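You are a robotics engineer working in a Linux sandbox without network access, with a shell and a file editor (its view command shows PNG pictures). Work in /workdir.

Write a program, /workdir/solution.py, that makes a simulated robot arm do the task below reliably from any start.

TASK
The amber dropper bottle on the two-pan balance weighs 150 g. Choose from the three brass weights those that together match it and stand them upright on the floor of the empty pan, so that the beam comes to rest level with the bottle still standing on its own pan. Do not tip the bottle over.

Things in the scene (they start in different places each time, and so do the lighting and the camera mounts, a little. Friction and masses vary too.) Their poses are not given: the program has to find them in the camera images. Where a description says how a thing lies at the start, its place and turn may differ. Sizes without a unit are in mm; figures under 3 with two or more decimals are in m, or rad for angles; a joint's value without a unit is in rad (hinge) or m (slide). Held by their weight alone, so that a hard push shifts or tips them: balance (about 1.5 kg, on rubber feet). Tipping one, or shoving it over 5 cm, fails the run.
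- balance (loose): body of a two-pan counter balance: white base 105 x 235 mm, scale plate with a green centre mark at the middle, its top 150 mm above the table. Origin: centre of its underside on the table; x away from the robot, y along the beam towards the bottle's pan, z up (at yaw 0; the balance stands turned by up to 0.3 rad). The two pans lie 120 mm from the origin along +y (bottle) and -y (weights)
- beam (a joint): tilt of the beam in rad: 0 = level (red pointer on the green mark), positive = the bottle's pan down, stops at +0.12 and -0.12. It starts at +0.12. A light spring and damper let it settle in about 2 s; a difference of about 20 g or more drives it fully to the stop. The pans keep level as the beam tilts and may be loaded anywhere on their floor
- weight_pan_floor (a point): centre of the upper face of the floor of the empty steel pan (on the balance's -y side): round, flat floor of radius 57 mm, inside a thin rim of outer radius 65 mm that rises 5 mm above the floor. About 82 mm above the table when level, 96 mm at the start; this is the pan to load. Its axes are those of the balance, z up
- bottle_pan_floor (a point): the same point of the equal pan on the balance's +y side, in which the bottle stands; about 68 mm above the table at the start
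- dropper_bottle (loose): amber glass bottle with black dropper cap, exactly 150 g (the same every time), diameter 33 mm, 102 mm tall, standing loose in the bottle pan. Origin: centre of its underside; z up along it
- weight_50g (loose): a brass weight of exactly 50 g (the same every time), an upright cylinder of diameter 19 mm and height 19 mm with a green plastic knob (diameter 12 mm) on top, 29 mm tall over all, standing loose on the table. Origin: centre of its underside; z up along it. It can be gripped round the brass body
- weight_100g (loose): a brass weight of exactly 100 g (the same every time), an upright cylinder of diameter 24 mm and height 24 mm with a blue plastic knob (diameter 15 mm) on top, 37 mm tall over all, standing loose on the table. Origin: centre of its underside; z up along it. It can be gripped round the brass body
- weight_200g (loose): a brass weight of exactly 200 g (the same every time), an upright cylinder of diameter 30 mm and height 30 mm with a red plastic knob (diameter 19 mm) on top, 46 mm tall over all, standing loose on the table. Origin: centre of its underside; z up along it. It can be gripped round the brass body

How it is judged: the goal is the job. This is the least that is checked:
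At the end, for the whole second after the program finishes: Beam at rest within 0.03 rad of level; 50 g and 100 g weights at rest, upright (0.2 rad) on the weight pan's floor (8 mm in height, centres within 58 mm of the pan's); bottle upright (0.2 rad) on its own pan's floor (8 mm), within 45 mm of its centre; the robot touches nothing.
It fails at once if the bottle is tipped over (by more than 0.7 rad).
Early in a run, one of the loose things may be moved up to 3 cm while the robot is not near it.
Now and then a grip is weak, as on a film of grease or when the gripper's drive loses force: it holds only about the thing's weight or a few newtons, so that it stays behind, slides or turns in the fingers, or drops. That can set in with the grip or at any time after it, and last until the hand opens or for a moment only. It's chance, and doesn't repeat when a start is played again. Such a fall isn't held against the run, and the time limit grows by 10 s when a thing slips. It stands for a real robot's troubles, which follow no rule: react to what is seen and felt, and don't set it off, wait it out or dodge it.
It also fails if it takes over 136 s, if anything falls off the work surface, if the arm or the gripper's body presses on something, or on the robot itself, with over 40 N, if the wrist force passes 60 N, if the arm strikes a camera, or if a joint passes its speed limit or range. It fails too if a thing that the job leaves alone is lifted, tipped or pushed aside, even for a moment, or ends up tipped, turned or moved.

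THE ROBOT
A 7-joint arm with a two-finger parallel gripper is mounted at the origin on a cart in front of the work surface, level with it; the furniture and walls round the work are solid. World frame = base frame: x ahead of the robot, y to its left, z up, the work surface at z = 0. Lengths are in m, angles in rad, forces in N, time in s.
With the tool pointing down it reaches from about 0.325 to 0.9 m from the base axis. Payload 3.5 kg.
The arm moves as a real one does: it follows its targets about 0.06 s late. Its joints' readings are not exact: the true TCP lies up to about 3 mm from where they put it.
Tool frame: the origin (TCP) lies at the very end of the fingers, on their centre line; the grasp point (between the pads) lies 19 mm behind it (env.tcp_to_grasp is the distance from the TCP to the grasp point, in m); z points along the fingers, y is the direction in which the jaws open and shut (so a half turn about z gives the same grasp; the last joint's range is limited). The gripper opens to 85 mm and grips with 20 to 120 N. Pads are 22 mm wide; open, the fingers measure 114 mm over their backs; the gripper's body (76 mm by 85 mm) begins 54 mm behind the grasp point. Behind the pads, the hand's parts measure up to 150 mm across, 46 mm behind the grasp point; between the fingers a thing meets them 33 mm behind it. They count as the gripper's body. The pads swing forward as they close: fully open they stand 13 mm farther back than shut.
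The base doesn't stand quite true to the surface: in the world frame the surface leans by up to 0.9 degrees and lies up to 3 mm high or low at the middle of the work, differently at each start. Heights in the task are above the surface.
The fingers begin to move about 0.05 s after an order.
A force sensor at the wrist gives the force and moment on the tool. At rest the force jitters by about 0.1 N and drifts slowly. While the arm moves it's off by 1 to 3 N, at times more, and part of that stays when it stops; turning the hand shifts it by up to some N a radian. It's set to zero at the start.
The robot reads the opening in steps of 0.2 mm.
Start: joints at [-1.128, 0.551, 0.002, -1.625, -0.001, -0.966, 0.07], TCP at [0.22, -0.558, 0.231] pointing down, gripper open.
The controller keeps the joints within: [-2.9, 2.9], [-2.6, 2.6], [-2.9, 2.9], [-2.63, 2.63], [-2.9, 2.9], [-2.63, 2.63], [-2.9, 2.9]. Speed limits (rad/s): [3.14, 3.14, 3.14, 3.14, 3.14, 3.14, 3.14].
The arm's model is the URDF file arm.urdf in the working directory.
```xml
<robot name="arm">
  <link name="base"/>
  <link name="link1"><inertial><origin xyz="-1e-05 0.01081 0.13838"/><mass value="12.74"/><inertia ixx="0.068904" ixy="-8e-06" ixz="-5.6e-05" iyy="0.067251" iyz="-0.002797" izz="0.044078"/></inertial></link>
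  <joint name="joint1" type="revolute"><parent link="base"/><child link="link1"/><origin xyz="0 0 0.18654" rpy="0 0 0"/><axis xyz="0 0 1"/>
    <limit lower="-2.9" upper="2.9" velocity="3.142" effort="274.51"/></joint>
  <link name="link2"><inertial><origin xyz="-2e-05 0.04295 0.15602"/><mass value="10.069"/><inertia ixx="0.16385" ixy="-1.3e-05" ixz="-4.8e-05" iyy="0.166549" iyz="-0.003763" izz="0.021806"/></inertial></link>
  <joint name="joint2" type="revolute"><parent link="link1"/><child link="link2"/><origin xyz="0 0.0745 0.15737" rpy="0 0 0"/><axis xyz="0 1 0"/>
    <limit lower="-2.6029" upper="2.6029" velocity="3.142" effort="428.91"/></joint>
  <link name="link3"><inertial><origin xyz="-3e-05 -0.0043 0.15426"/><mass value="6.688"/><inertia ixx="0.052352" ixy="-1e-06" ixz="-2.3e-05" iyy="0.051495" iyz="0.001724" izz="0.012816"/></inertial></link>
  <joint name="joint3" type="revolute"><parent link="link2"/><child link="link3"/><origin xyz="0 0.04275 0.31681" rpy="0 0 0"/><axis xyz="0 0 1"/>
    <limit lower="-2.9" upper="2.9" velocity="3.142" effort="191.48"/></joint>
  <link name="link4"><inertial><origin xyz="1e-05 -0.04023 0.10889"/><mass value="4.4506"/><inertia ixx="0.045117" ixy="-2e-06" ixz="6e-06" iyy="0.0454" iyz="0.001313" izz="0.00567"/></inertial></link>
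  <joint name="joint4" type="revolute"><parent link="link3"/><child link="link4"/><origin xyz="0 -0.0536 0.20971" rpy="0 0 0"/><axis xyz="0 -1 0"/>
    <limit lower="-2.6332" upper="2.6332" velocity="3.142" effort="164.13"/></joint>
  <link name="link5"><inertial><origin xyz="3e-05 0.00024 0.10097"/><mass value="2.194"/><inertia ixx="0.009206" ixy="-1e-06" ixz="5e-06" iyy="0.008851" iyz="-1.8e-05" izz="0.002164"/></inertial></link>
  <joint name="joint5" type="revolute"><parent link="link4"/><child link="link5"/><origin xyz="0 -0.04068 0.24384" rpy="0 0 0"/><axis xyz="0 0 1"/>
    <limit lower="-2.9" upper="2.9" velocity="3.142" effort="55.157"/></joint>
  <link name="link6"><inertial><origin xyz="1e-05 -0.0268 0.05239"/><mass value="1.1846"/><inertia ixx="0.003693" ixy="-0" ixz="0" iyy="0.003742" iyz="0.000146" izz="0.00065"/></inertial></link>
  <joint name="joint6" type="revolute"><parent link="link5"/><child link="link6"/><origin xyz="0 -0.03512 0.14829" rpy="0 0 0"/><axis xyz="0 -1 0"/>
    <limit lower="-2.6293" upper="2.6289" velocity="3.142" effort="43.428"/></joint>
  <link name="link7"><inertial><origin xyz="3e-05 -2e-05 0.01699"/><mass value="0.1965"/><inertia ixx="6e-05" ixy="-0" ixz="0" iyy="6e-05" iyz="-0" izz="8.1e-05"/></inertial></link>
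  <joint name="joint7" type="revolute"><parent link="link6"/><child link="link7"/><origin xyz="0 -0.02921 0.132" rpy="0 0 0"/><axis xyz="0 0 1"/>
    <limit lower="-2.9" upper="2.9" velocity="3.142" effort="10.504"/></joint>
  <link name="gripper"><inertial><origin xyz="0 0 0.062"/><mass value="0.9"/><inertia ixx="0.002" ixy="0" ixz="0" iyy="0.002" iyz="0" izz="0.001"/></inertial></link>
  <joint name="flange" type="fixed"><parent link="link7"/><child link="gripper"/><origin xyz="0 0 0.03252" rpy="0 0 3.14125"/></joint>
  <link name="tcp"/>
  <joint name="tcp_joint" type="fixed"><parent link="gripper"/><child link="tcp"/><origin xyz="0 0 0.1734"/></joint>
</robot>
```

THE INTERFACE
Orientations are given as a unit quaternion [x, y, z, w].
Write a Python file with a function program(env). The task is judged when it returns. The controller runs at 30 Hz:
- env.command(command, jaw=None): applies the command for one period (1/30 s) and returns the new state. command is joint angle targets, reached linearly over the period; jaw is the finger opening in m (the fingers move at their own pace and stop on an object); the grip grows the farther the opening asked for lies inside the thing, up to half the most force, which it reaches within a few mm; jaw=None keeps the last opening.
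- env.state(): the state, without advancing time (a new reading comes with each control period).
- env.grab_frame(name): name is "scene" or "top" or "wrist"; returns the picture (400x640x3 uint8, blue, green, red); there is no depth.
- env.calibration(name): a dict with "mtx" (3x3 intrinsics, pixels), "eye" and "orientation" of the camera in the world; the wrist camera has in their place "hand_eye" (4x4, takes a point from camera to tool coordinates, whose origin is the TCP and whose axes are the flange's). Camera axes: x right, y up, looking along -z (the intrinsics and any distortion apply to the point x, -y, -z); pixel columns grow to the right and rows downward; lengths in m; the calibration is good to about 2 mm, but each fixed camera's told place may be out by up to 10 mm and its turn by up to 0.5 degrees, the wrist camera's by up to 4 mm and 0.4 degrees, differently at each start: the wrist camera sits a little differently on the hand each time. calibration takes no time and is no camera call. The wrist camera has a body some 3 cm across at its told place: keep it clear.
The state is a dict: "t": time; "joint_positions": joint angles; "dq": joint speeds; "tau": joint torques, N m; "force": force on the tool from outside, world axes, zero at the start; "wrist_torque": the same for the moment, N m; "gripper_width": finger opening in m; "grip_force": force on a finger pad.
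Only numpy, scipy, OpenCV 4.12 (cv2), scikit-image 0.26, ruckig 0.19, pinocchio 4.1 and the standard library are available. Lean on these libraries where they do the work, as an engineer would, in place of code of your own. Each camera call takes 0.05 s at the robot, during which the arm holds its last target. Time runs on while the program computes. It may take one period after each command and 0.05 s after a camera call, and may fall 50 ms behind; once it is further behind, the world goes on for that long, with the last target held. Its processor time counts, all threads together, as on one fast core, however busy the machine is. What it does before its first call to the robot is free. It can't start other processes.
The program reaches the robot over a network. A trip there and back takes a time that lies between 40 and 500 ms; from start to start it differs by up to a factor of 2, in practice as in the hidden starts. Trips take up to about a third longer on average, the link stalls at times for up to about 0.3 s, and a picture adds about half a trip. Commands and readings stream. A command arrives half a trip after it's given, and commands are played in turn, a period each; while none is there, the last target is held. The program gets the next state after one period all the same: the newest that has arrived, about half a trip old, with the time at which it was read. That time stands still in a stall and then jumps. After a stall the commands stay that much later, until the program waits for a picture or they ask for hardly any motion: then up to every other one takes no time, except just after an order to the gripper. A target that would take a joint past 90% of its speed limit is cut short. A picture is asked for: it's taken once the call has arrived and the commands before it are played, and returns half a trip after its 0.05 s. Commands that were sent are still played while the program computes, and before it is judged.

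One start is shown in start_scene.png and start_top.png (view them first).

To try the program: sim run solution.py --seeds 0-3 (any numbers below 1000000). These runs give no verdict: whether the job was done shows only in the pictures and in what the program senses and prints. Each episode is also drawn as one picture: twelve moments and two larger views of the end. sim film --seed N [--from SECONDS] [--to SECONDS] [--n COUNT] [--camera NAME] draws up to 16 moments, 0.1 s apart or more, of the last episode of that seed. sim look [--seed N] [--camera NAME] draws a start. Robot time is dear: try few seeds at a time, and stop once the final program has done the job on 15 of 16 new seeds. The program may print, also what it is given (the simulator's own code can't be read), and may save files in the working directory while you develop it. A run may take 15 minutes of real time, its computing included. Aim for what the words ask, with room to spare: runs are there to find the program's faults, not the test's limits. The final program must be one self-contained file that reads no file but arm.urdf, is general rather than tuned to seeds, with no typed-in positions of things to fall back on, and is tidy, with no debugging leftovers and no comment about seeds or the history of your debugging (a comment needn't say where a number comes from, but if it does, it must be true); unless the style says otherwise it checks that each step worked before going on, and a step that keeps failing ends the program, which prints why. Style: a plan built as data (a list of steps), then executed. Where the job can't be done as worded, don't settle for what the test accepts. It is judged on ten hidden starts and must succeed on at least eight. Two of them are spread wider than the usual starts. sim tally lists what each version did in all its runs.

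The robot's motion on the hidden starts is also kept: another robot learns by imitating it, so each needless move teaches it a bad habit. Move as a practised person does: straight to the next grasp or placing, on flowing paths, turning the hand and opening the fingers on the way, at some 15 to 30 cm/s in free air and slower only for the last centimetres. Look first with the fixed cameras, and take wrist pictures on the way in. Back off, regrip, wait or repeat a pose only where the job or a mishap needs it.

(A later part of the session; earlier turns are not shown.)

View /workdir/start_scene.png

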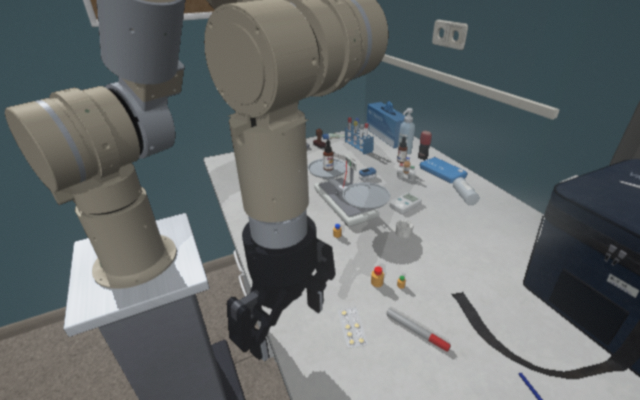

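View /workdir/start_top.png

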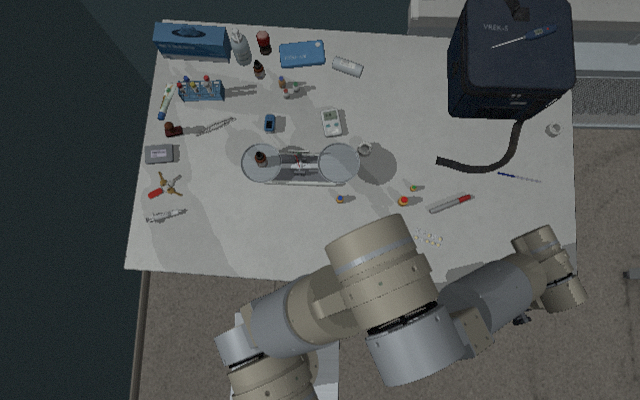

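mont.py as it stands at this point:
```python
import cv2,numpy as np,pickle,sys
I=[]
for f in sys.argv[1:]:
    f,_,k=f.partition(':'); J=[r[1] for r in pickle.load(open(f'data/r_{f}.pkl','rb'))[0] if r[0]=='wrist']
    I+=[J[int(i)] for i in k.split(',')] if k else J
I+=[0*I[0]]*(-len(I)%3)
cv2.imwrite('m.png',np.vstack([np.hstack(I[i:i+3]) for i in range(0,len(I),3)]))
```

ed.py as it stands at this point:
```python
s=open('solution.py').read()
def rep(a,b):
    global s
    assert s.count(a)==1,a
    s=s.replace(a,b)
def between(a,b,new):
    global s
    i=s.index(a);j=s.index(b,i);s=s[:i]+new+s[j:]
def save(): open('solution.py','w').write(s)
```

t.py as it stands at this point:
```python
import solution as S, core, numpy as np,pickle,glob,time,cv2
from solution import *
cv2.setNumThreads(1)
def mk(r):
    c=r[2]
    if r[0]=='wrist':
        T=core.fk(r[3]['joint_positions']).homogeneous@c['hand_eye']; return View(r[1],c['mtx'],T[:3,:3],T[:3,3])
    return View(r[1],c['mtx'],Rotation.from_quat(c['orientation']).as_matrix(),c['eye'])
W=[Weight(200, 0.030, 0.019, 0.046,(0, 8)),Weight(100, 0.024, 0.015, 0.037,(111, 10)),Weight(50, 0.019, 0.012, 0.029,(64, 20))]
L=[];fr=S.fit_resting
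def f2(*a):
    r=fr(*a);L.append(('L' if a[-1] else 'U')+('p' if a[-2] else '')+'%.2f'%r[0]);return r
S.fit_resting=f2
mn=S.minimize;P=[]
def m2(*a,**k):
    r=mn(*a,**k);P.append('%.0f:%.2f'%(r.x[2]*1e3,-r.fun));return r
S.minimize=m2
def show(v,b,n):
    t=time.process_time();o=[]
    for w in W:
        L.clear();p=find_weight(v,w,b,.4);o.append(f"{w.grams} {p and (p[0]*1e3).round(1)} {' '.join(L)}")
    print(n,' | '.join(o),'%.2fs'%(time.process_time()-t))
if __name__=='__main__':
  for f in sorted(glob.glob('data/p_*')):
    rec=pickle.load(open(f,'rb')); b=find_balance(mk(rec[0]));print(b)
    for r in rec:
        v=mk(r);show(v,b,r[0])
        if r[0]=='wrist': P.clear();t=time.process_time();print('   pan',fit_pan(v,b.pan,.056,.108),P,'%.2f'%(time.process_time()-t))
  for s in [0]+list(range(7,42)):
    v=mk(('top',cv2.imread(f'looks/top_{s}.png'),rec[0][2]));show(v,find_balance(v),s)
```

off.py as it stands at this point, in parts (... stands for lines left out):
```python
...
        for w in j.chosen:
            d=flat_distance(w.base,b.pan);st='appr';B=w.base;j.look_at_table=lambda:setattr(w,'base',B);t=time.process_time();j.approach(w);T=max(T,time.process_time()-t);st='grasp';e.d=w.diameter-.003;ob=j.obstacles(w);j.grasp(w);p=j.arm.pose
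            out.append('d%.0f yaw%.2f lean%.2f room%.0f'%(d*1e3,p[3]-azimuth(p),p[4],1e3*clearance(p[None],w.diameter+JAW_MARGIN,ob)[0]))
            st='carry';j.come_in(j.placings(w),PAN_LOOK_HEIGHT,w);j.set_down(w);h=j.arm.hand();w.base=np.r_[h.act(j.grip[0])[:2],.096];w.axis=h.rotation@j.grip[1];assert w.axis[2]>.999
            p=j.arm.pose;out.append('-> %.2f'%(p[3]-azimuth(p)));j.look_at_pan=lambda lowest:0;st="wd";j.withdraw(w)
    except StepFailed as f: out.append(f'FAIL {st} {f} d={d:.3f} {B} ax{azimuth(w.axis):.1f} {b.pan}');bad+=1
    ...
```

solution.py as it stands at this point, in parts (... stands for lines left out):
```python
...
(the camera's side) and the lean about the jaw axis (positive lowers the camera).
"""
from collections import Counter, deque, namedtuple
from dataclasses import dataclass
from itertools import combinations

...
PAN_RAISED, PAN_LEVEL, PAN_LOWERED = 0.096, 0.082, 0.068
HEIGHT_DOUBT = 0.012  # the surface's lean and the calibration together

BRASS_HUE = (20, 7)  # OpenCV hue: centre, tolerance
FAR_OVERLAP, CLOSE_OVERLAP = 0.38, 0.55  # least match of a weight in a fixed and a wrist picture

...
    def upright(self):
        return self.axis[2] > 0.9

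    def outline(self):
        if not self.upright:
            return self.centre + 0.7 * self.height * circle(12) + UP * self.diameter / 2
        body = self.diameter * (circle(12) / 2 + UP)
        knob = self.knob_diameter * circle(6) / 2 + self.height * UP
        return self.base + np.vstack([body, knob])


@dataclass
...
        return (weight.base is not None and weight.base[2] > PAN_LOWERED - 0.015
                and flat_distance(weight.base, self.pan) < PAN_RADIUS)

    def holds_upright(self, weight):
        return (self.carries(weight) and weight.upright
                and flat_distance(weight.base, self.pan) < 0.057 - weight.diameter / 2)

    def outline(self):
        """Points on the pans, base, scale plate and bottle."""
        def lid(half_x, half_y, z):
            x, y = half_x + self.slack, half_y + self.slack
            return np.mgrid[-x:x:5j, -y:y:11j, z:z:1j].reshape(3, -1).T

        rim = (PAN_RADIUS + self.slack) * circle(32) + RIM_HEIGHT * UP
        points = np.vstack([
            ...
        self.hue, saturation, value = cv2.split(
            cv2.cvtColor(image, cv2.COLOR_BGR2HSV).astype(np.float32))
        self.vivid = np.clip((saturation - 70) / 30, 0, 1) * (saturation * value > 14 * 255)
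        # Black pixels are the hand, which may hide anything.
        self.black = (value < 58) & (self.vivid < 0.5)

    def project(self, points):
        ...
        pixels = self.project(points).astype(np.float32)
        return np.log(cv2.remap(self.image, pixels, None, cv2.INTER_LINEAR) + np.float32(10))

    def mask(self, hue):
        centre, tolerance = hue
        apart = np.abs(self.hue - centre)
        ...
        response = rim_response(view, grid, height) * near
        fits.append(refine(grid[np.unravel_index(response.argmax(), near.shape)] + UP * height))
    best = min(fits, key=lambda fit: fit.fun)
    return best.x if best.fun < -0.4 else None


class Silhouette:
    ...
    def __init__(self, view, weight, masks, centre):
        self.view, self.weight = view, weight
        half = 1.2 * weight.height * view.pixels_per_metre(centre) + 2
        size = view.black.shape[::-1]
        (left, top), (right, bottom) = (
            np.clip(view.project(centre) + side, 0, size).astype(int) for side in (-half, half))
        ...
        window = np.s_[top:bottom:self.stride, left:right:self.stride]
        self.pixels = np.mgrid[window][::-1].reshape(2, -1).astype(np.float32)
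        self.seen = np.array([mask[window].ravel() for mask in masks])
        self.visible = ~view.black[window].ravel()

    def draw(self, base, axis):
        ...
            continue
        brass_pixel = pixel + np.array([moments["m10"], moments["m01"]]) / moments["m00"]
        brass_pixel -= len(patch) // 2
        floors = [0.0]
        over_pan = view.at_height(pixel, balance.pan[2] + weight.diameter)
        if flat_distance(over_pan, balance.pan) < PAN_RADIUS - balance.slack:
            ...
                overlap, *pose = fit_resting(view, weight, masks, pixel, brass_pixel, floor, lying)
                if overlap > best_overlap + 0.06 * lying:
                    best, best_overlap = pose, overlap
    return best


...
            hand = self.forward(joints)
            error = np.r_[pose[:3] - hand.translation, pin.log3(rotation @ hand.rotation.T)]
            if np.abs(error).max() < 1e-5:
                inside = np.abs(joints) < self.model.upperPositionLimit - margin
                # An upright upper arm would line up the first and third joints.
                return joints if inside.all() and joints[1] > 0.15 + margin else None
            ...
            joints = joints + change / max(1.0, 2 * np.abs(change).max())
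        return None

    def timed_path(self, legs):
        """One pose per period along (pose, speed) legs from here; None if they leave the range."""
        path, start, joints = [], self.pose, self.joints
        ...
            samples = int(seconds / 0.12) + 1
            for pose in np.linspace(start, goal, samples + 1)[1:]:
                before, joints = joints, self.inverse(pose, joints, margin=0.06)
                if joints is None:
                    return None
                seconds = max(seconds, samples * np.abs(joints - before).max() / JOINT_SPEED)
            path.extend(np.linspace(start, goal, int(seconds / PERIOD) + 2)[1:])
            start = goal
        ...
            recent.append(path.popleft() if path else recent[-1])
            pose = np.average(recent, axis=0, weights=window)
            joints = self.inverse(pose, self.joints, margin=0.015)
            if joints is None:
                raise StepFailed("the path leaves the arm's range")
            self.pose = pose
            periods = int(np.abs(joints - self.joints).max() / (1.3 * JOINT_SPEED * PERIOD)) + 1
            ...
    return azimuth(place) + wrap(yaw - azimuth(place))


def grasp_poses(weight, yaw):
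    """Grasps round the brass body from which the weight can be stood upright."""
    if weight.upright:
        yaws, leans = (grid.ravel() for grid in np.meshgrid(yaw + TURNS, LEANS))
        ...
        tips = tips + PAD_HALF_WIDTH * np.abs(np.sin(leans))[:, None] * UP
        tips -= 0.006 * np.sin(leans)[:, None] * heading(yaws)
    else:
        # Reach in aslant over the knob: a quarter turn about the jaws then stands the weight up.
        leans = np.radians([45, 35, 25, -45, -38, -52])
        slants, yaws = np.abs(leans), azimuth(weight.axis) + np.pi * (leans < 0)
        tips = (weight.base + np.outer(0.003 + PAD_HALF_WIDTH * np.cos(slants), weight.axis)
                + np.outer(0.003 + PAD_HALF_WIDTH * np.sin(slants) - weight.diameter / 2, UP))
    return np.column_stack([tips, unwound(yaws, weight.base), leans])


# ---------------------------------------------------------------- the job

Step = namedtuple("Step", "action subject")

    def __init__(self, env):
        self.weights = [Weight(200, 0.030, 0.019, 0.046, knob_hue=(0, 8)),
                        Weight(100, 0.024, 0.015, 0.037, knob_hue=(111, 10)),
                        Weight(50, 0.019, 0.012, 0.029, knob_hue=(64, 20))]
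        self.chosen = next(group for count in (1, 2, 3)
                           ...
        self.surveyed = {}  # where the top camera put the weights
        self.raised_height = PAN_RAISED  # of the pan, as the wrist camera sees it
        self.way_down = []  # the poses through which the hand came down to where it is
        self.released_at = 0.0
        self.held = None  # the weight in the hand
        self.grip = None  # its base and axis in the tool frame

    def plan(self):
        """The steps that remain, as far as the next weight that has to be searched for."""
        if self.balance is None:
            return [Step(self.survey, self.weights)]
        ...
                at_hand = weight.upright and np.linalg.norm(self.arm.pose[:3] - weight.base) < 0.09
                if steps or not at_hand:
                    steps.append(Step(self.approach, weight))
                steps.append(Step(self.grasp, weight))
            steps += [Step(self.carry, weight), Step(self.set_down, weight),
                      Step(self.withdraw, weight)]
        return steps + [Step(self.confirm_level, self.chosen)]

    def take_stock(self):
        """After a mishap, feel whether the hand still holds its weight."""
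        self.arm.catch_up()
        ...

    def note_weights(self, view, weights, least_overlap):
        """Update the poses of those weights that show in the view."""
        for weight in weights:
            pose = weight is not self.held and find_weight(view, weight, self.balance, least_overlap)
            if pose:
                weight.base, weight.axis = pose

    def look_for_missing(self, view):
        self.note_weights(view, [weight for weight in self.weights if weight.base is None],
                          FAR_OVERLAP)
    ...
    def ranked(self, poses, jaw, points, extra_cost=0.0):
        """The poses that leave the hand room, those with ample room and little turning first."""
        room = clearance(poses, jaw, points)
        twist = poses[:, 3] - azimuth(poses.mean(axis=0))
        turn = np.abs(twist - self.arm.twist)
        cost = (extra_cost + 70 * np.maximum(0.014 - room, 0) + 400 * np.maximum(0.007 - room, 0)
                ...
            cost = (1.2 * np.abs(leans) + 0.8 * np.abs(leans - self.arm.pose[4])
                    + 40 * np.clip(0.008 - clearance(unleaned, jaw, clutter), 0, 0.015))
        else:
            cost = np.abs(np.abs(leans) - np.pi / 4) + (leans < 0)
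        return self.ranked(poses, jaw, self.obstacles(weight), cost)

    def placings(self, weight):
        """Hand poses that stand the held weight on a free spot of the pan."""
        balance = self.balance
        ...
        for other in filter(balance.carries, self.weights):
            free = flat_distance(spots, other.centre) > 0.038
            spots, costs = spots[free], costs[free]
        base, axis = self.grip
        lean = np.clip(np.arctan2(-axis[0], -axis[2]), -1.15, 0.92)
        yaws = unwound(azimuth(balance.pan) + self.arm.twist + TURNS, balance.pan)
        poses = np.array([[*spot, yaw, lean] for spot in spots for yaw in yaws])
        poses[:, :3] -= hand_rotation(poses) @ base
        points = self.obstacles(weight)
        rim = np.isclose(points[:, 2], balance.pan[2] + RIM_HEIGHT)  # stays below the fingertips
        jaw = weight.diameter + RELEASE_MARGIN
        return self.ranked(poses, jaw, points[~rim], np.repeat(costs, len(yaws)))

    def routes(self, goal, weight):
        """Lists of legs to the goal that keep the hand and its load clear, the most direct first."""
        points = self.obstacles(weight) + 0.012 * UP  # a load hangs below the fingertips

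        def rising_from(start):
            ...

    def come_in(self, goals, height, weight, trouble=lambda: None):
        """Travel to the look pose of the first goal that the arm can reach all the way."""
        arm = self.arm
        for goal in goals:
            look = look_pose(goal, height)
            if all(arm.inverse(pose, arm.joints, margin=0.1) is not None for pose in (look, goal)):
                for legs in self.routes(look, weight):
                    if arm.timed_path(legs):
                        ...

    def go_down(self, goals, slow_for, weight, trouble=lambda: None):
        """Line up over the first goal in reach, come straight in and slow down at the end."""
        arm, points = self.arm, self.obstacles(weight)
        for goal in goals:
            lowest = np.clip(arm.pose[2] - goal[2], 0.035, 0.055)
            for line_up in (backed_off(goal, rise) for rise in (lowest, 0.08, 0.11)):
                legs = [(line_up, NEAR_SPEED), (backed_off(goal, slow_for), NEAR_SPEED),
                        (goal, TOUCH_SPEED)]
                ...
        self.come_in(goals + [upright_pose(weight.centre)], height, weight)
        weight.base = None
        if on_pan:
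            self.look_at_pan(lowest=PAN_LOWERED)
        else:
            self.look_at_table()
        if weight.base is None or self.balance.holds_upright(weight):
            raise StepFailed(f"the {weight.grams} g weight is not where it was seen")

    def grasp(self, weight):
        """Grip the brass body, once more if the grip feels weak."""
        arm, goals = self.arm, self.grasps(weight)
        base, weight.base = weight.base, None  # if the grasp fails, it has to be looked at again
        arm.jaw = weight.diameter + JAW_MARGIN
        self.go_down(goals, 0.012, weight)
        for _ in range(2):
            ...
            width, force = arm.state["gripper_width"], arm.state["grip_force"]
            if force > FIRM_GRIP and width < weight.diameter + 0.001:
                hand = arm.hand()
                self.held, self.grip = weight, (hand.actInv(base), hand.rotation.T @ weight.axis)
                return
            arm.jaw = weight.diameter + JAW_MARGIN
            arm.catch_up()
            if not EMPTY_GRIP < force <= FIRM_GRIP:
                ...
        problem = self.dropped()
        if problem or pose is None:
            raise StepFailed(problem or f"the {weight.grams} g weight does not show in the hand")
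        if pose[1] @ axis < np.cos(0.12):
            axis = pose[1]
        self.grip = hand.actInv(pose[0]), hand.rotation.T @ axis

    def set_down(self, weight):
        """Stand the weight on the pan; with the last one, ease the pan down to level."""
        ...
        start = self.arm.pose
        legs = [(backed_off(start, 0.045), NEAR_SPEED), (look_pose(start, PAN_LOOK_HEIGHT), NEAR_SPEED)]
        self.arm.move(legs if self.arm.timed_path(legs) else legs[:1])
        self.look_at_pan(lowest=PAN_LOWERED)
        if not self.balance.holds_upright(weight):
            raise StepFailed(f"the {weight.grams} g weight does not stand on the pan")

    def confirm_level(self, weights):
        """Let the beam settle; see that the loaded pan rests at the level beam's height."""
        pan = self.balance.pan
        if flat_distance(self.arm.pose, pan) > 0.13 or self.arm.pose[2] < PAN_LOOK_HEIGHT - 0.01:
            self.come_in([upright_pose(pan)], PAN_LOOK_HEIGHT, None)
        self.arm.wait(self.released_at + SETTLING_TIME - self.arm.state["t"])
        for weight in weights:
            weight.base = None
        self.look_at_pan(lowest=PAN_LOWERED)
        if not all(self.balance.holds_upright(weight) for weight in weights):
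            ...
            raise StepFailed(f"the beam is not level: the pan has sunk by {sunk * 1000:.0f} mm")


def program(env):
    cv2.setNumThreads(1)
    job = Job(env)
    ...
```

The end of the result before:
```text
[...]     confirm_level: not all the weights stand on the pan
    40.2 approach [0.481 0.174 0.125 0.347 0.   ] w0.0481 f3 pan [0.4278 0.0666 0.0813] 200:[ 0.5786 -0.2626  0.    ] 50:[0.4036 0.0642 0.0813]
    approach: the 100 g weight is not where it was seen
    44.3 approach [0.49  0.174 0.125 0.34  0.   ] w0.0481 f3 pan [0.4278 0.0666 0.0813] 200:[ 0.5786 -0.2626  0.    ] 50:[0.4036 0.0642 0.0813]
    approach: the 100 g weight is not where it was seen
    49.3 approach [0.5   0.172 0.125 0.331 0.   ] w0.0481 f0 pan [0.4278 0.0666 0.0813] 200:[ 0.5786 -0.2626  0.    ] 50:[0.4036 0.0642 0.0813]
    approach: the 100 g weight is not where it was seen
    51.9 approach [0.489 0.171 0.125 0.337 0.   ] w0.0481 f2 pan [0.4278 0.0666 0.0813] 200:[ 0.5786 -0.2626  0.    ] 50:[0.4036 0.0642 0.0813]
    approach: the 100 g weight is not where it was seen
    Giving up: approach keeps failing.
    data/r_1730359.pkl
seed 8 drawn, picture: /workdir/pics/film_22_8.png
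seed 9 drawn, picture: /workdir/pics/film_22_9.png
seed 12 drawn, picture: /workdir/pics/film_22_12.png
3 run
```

```bash
cd /workdir; python3 -c "
import pickle
for f in ('1918058','2004304','1730359'):
  r=pickle.load(open(f'data/r_{f}.pkl','rb'))[0]; print(f,[(i,x[0][0],round(x[3]['t'],1)) for i,x in enumerate(r)])
"; python3 mont.py 1918058:1,2,3 2004304:1,2 1730359:8,9,10,12
```

View /workdir/m.png

View /workdir/pics/film_22_8.png

View /workdir/pics/film_19_0.png

```text
1918058 [(0, 't', 0.6), (1, 's', 1.6), (2, 'w', 4.9), (3, 'w', 10.5), (4, 's', 11.5), (5, 't', 12.2), (6, 'w', 14.7), (7, 'w', 15.7), (8, 's', 16.6), (9, 't', 17.4), (10, 'w', 19.5), (11, 's', 20.4), (12, 't', 21.2), (13, 'w', 23.2), (14, 'w', 24.3), (15, 's', 25.2), (16, 't', 26.0), (17, 'w', 28.1), (18, 's', 28.9), (19, 't', 29.7), (20, 'w', 31.8), (21, 'w', 32.8), (22, 's', 33.6), (23, 't', 34.4), (24, 'w', 36.5), (25, 's', 37.4), (26, 't', 38.2), (27, 'w', 40.3)]
2004304 [(0, 't', 0.4), (1, 's', 1.2), (2, 'w', 4.1), (3, 'w', 9.2), (4, 'w', 11.5), (5, 'w', 12.2), (6, 'w', 13.4), (7, 'w', 14.2), (8, 'w', 15.3), (9, 'w', 16.1), (10, 'w', 17.3)]
1730359 [(0, 't', 0.4), (1, 's', 1.2), (2, 'w', 4.0), (3, 'w', 9.5), (4, 'w', 11.6), (5, 'w', 16.0), (6, 'w', 17.2), (7, 'w', 21.5), (8, 'w', 24.4), (9, 'w', 27.2), (10, 'w', 32.6), (11, 'w', 35.7), (12, 'w', 36.6), (13, 'w', 37.6), (14, 's', 38.3), (15, 'w', 40.2), (16, 'w', 42.5), (17, 's', 43.1), (18, 'w', 44.3), (19, 'w', 46.7), (20, 's', 47.3), (21, 'w', 49.3), (22, 'w', 50.1), (23, 's', 50.7), (24, 'w', 51.9)]
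```

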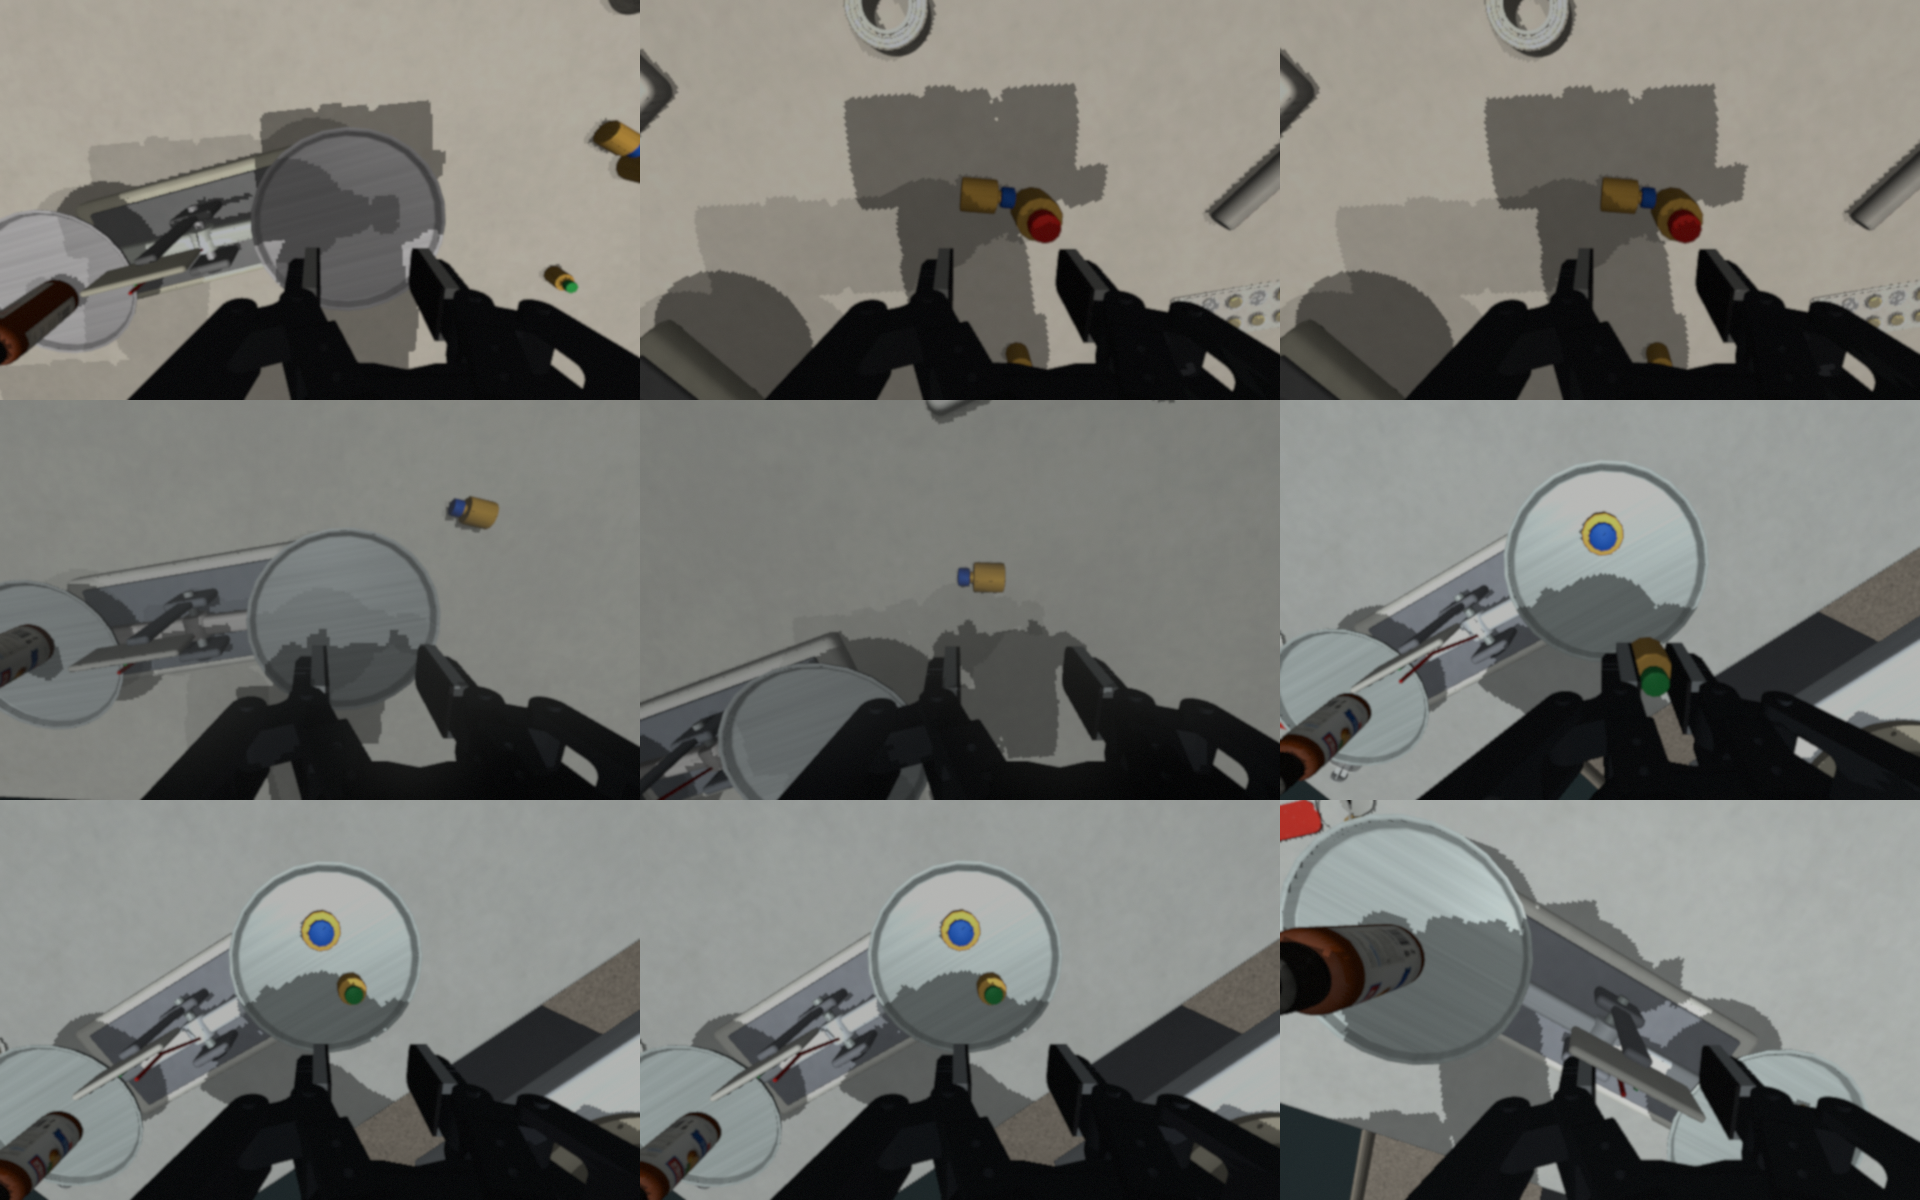

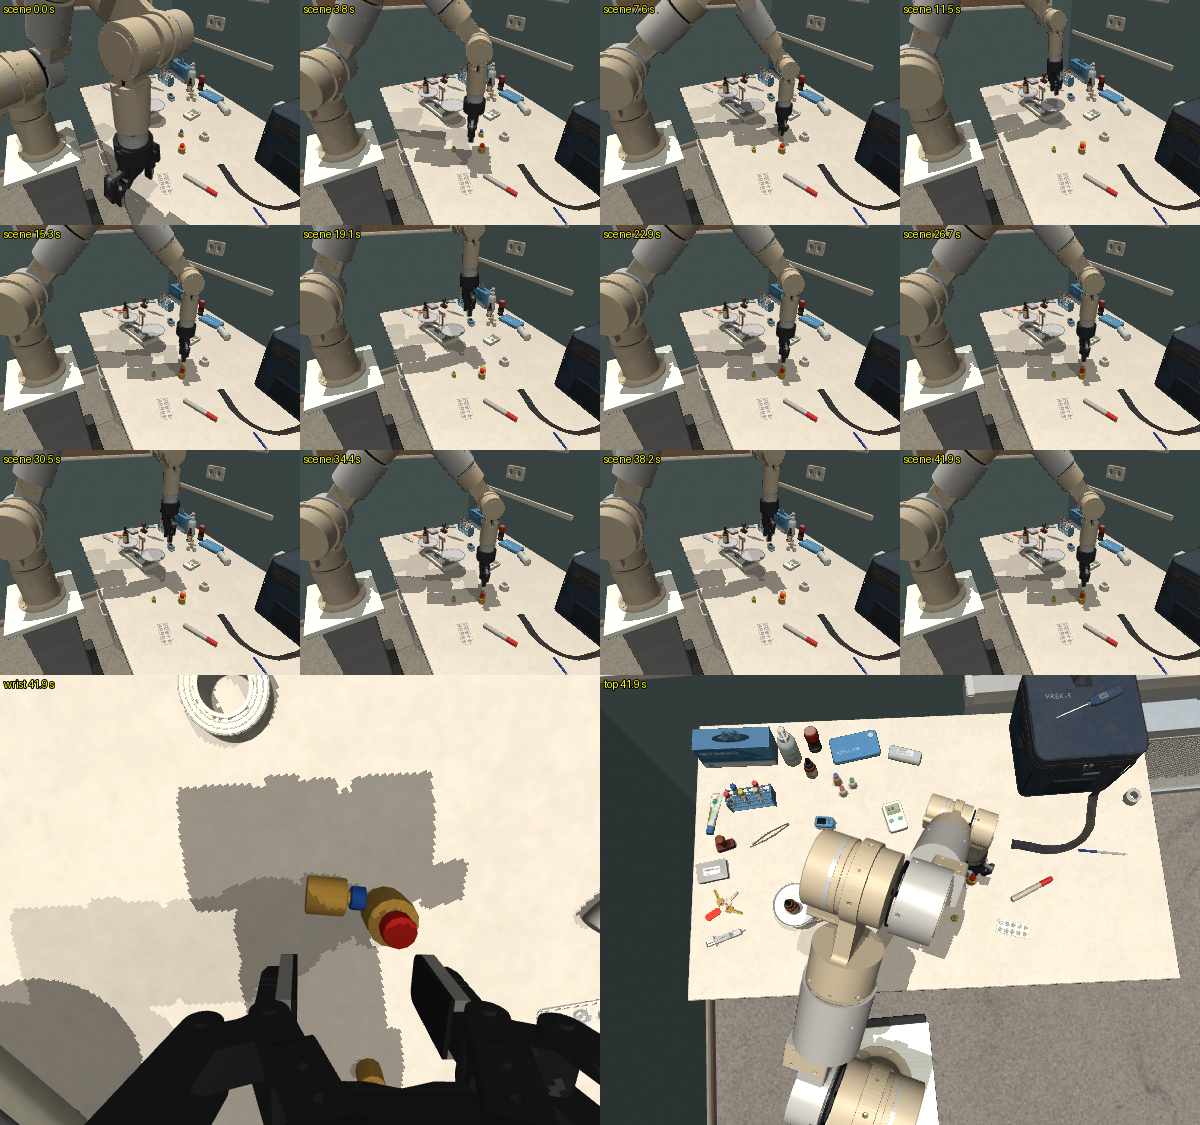

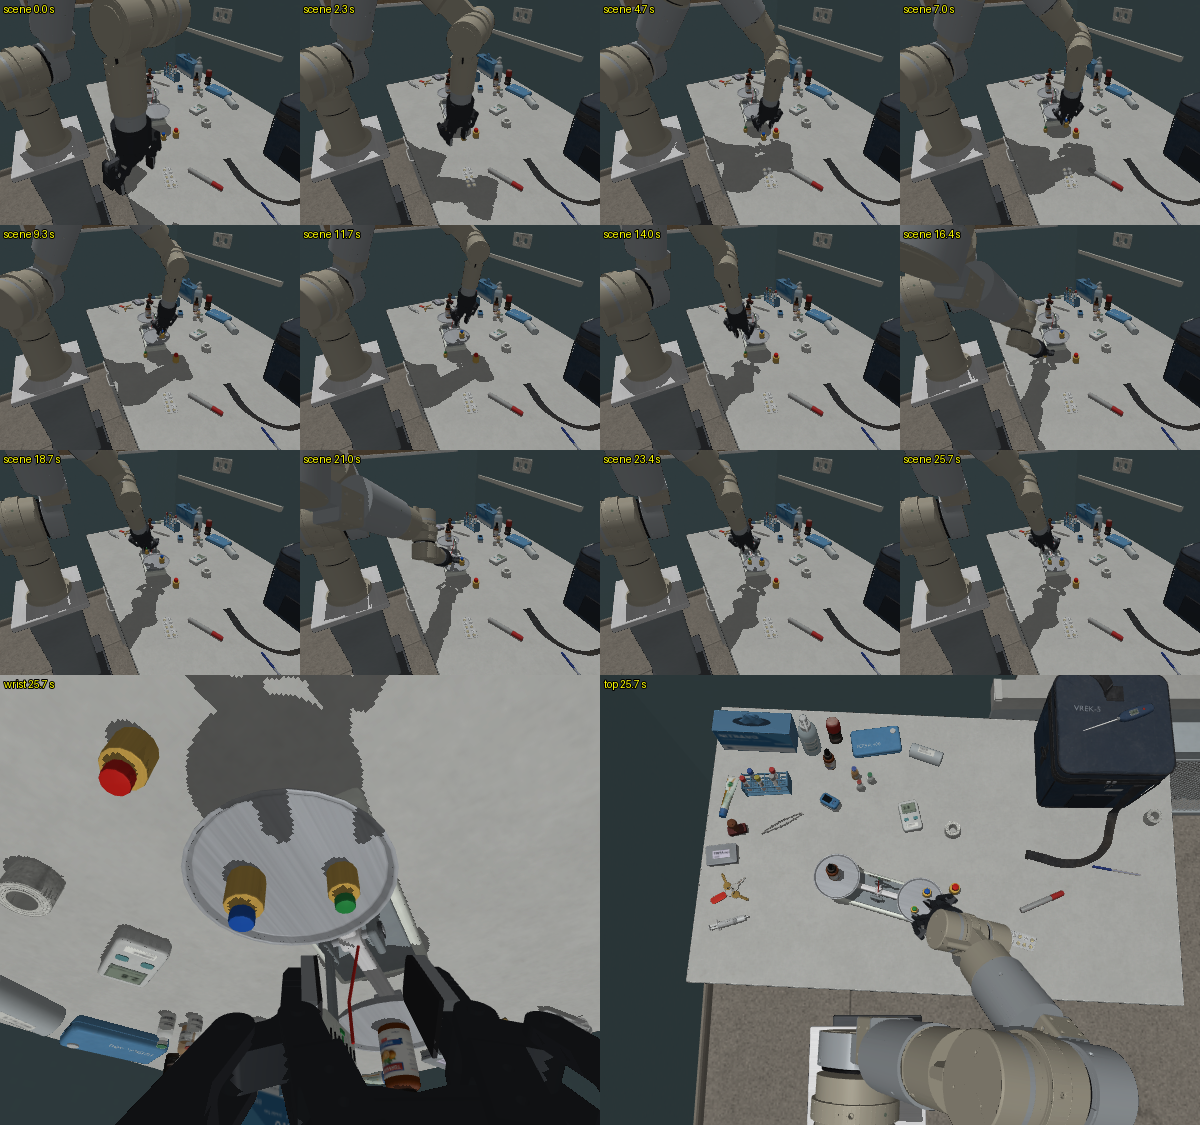

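```bash
cd /workdir; grep -c lay_clear solution.py; python3 - <<'E'
from ed import *
rep("BRASS_HUE = (20, 7)","BRASS_HUE = (23, 10)")
rep("knob_hue=(111, 10)","knob_hue=(110, 11)")
rep("from dataclasses import dataclass","from dataclasses import dataclass, replace")
rep("""    def outline(self):
        if not self.upright:
            return self.centre + 0.7 * self.height * circle(12) + UP * self.diameter / 2
        body = self.diameter * (circle(12) / 2 + UP)
        knob = self.knob_diameter * circle(6) / 2 + self.height * UP
        return self.base + np.vstack([body, knob])
""","""    def outline(self):
        \"\"\"Points round the ends of the body and of the knob.\"\"\"
        ring = circle(12) / 2
        points = np.vstack([self.diameter * ring, self.diameter * (ring + UP),
                            self.knob_diameter * ring + self.height * UP])
        return self.base + points @ pin.Quaternion.FromTwoVectors(UP, self.axis).matrix().T
""")
s_=None
rep("""        # Black pixels are the hand, which may hide anything.
        self.black =""","""        # Black pixels are the hand, which may hide anything.
        self.covered =""")
rep("view.black.shape","view.covered.shape"); rep("view.black[window]","view.covered[window]")
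rep("    def mask(self, hue):",'''    def cover(self, points):
        """Leave the pixels of a recognised thing out of later matches."""
        hull = cv2.convexHull(self.project(points).round().astype(np.int32))
        inside = cv2.fillConvexPoly(np.zeros(self.covered.shape, np.uint8), hull, 1) > 0
        self.covered |= inside
        self.vivid[inside] = 0

    def mask(self, hue):''')
between("        floors = [0.0]","    return best\n",'''        over_pan = flat_distance(view.at_height(pixel, balance.pan[2] + weight.diameter), balance.pan)
        floors = [0.0] * int(over_pan > 0.04) + [balance.pan[2]] * int(over_pan < 0.06)
        for lying in (False, True):
            if best_overlap > 0.8:
                break
            for floor in floors:
                overlap, *pose = fit_resting(view, weight, masks, pixel, brass_pixel, floor, lying)
                if overlap > best_overlap + 0.06 * lying and (floor or not balance.stands_on(pose[0])):
                    best, best_overlap = pose, overlap
''')
rep("    def holds_upright(",'''    def stands_on(self, place):
        x, y, _ = Rotation.from_euler("z", -self.yaw).apply(place - self.pan)
        return abs(x) < 0.045 and 0.01 < y < 2 * PAN_ARM

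    def holds_upright(''')
between("        for weight in weights:\n            pose = weight is not self.held","    def look_for_missing(",'''        unseen = [weight for weight in weights if weight is not self.held]
        for weight in 2 * unseen:  # twice, since a neighbour's brass may spoil the first match
            pose = weight in unseen and find_weight(view, weight, self.balance, least_overlap)
            if pose:
                weight.base, weight.axis = pose
                view.cover(weight.outline())
                unseen.remove(weight)

''')
between("        # Reach in aslant","    return np.column_stack",'''        # Reach in aslant over the knob: a quarter turn about the jaws then stands the weight up.
        # The steeper grasps serve only to move it into the clear.
        sides, slants = (grid.ravel() for grid in np.meshgrid(
            [1, -1], np.radians([45, 37, 26, 0, -20, -40])))
        yaws, leans = azimuth(weight.axis) + np.pi * (sides < 0), sides * slants
        along = 0.003 + PAD_HALF_WIDTH * np.cos(slants)
        above = 0.004 + PAD_HALF_WIDTH * np.abs(np.sin(slants)) - weight.diameter / 2
        tips = weight.base + np.outer(along, weight.axis) + np.outer(above, UP)
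''')
rep('"""Grasps round the brass body from which the weight can be stood upright."""','"""Hand poses that grip the brass body."""')
rep("def grasp_poses(",'''def standing_lean(axis):
    """The lean that stands up a weight held with that axis in the tool frame; None if too far."""
    lean = np.arctan2(-axis[0], -axis[2])
    limited = np.clip(lean, -1.12, 0.92)
    return limited if abs(lean - limited) < 0.2 else None


def grasp_poses(''')
rep("            cost = np.abs(np.abs(leans) - np.pi / 4) + (leans < 0)\n","""            stands = np.array([standing_lean(axis) is not None
                               for axis in weight.axis @ hand_rotation(poses)])
            cost = np.where(stands, np.abs(leans - np.pi / 4), 4 + np.abs(leans))
""")
between("        base, axis = self.grip\n        lean = np.clip","        points = self.obstacles(weight)\n        rim","""        poses = self.holding_poses(spots, standing_lean(self.grip[1]))
""")
rep("np.repeat(costs, len(yaws))","np.repeat(costs, len(TURNS))")
rep("    def placings(",'''    def holding_poses(self, spots, lean):
        """For each spot and each turn, the hand pose that brings the held weight's base there."""
        poses = np.array([[*spot, yaw, lean] for spot in spots
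                          for yaw in unwound(azimuth(spot) + self.arm.twist + TURNS, spot)])
        poses[:, :3] -= hand_rotation(poses) @ self.grip[0]
        return poses

    def layings(self, weight):
        """Hand poses that lay the held weight where the slanting grasp has room."""
        # The table is free between the pan and where the weights were picked up.
        spots = np.vstack([np.linspace(place, self.balance.pan, 6)[:-1] for place in self.picked_at[:2]])
        spots[:, 2] = weight.diameter / 2 + 0.002
        base, axis = self.grip
        lean = wrap(2 * np.arctan2(-axis[2], axis[0])) / 2
        poses = self.holding_poses(spots, lean)
        jaw, points = weight.diameter + JAW_MARGIN, self.obstacles(weight)
        for pose in self.ranked(poses, jaw, points, 2 * flat_distance(poses, self.arm.pose)):
            rotation = hand_rotation(pose)
            laid = replace(weight, base=pose[:3] + rotation @ base, axis=rotation @ axis)
            slanting = grasp_poses(laid, 0.0)[:1]
            if clearance(slanting, jaw, points)[0] > 0.025 and self.arm.reaches(
                    slanting[0], backed_off(slanting[0], 0.06)):
                yield pose

    def placings(''')
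rep("twist = poses[:, 3] - azimuth(poses.mean(axis=0))","twist = poses[:, 3] - azimuth(poses.T)")
rep("    def timed_path(",'''    def reaches(self, *poses):
        return all(self.inverse(pose, self.joints, margin=0.1) is not None for pose in poses)

    def timed_path(''')
rep("""        arm = self.arm
        for goal in goals:
            look = look_pose(goal, height)
            if all(arm.inverse(pose, arm.joints, margin=0.1) is not None for pose in (look, goal)):""","""        arm, points = self.arm, self.obstacles(weight)
        for goal in goals:
            look = look_pose(goal, height)
            if clearance(look[None], arm.jaw, points)[0] > 0.008 and arm.reaches(look, goal):""")
rep("""                inside = np.abs(joints)""","""                joints = wrap(joints)
                inside = np.abs(joints)""")
rep("""                if joints is None:
                    return None
                seconds""","""                if joints is None or np.abs(joints - before).max() > 1.0:
                    return None
                seconds""")
rep("hand.rotation.T @ weight.axis)\n","hand.rotation.T @ weight.axis)\n                self.picked_at.append(base)\n")
rep("        self.released_at = 0.0\n","        self.picked_at = []\n        self.released_at = 0.0\n")
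rep("""                steps.append(Step(self.grasp, weight))
""","""                steps.append(Step(self.grasp, weight))
                if not weight.upright:
                    return steps
            elif standing_lean(self.grip[1]) is None:
                return [Step(self.lay_clear, weight)]
""")
rep("as far as the next weight that has to be searched for.","as far as the next one whose outcome decides what follows.")
rep("""        if pose[1] @ axis < np.cos(0.12):
            axis = pose[1]
        self.grip = hand.actInv(pose[0]), hand.rotation.T @ axis
""","""        if pose[1] @ axis < np.cos(0.2):  # a smaller tilt rights itself
            axis = pose[1]
        self.grip = hand.actInv(pose[0]), hand.rotation.T @ axis
        if standing_lean(self.grip[1]) is None:
            raise StepFailed(f"the {weight.grams} g weight has turned over in the fingers")

    def lay_clear(self, weight):
        \"\"\"Lay down a weight that cannot be stood up from this grip, ready for a better one.\"\"\"
        self.come_in(self.layings(weight), TABLE_LOOK_HEIGHT, weight, self.carrying_trouble)
        self.go_down(self.layings(weight), 0.012, weight, self.dropped)
        self.let_go()
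        self.arm.wait(0.2)
        self.arm.move([(pose, NEAR_SPEED) for pose in self.way_down[::-1]])
""")
between("        for weight in weights:\n            weight.base = None\n        self.look_at_pan","def program(",'''        self.look_at_pan(lowest=PAN_LOWERED)
        sunk = self.raised_height - self.balance.pan[2]
        if abs(sunk - (PAN_RAISED - PAN_LEVEL)) > 0.007:
            for weight in weights:
                weight.base = None
            raise StepFailed(f"the beam is not level: the pan has sunk by {sunk * 1000:.0f} mm")
        if not all(self.balance.holds_upright(weight) for weight in weights):
            raise StepFailed("not all the weights stand on the pan")


''')
save()
E
python3 - <<'E'
s=open('/workdir/off.py').read()
s=s.replace("            st='carry';","""            if standing_lean(j.grip[1]) is None:
                st='lay';lg=j.let_go;H=[];j.let_go=lambda:(H.append(j.arm.hand()),lg());j.lay_clear(w);B=w.base=H[0].act(j.grip[0]);w.axis=H[0].rotation@j.grip[1];assert abs(w.axis[2])<.01;st='re';j.approach(w);j.grasp(w);out.append('LAID')
            st='carry';""")
open('/workdir/off.py','w').write(s)
E
OMP_NUM_THREADS=1 python3 off.py | grep -E 'LAID|FAIL|^[0-9]+ [0-9.]+$' | sed 's/ q1.*FAIL//'
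cat > t4.py <<'E'
from t import *
import sys
class E:
    def state(s): return rec[0][3]
for f,idx,pan in [('1918058',[3,4,5,6,10],[.5431,-.0487,.094]),('1730359',[10,11,12,14,17],[.4272,.0666,.0803]),('2004304',[3,4],[.52,.0038,.094])]:
    rec=pickle.load(open(f'data/r_{f}.pkl','rb'))[0]; j=Job(E()); j.balance=find_balance(mk(rec[0])); j.balance.pan=np.array(pan)
    for i in idx:
        for w in j.weights:w.base=None
        L.clear();t=time.process_time();j.note_weights(mk(rec[i]),j.weights,.55 if rec[i][0]=='wrist' else .38)
        print(f,rec[i][0],[(w.grams,(w.base*1e3).round().tolist(),bool(w.upright)) for w in j.weights if w.base is not None],*L,'%.2fs'%(time.process_time()-t))
E
OMP_NUM_THREADS=1 python3 t4.py
```

```text
0
1918058 wrist [(50, [430.0, -265.0, 0.0], True)] U0.44 L0.00 U0.71 L0.52 U0.44 L0.00 0.14s
1918058 scene [(200, [553.0, -327.0, 0.0], True), (50, [445.0, -265.0, 0.0], True)] U0.02 L0.11 U0.00 L0.12 U0.66 L0.39 U0.50 L0.40 0.10s
1918058 top [(200, [543.0, -332.0, 0.0], True), (100, [576.0, -294.0, 12.0], False), (50, [435.0, -270.0, 0.0], True)] U0.02 L0.36 U0.50 L0.44 U0.25 L0.74 U0.54 L0.36 0.08s
1918058 wrist [(200, [543.0, -321.0, 0.0], True), (100, [578.0, -283.0, 12.0], False)] U0.58 L0.44 U0.32 L0.85 0.06s
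1918058 wrist [(200, [540.0, -324.0, -0.0], True), (100, [575.0, -285.0, 12.0], False), (50, [431.0, -262.0, -0.0], True)] U0.55 L0.47 U0.41 L0.80 U0.69 L0.44 0.11s
1730359 wrist [(100, [445.0, 54.0, 80.0], True)] U0.13 L0.08 Up0.82 U0.23 L0.21 U0.13 L0.08 U0.23 L0.21 0.30s
1730359 wrist [(100, [447.0, 53.0, 80.0], True), (50, [403.0, 64.0, 80.0], True)] U0.15 L0.06 Up0.64 Lp0.24 U0.00 L0.29 Up0.73 Lp0.45 U0.15 L0.06 0.12s
1730359 wrist [(100, [447.0, 53.0, 80.0], True), (50, [403.0, 64.0, 80.0], True)] U0.16 L0.04 Up0.64 Lp0.23 U0.06 L0.29 Up0.74 Lp0.45 U0.16 L0.04 0.14s
1730359 scene [(200, [577.0, -268.0, 0.0], True), (100, [448.0, 51.0, 80.0], True)] U0.68 L0.48 Up0.46 Lp0.26 0.08s
1730359 scene [(200, [577.0, -267.0, 0.0], True), (100, [458.0, 52.0, 80.0], True)] U0.67 L0.49 Up0.43 Lp0.26 Up0.34 Lp0.00 Up0.34 Lp0.00 0.11s
2004304 wrist [(100, [589.0, -130.0, 12.0], False)] U0.03 L0.68 0.05s
2004304 wrist [(100, [590.0, -130.0, 12.0], False)] U0.17 L0.76 0.04s
Traceback (most recent call last):
  File "/workdir/off.py", line 26, in <module>
    st='carry';j.come_in(j.placings(w),PAN_LOOK_HEIGHT,w);j.set_down(w);h=j.arm.hand();w.base=np.r_[h.act(j.grip[0])[:2],.096];w.axis=h.rotation@j.grip[1];assert w.axis[2]>.999
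                                                                                                                                                                  ^^^^^^^^^^^^^^
AssertionError
```

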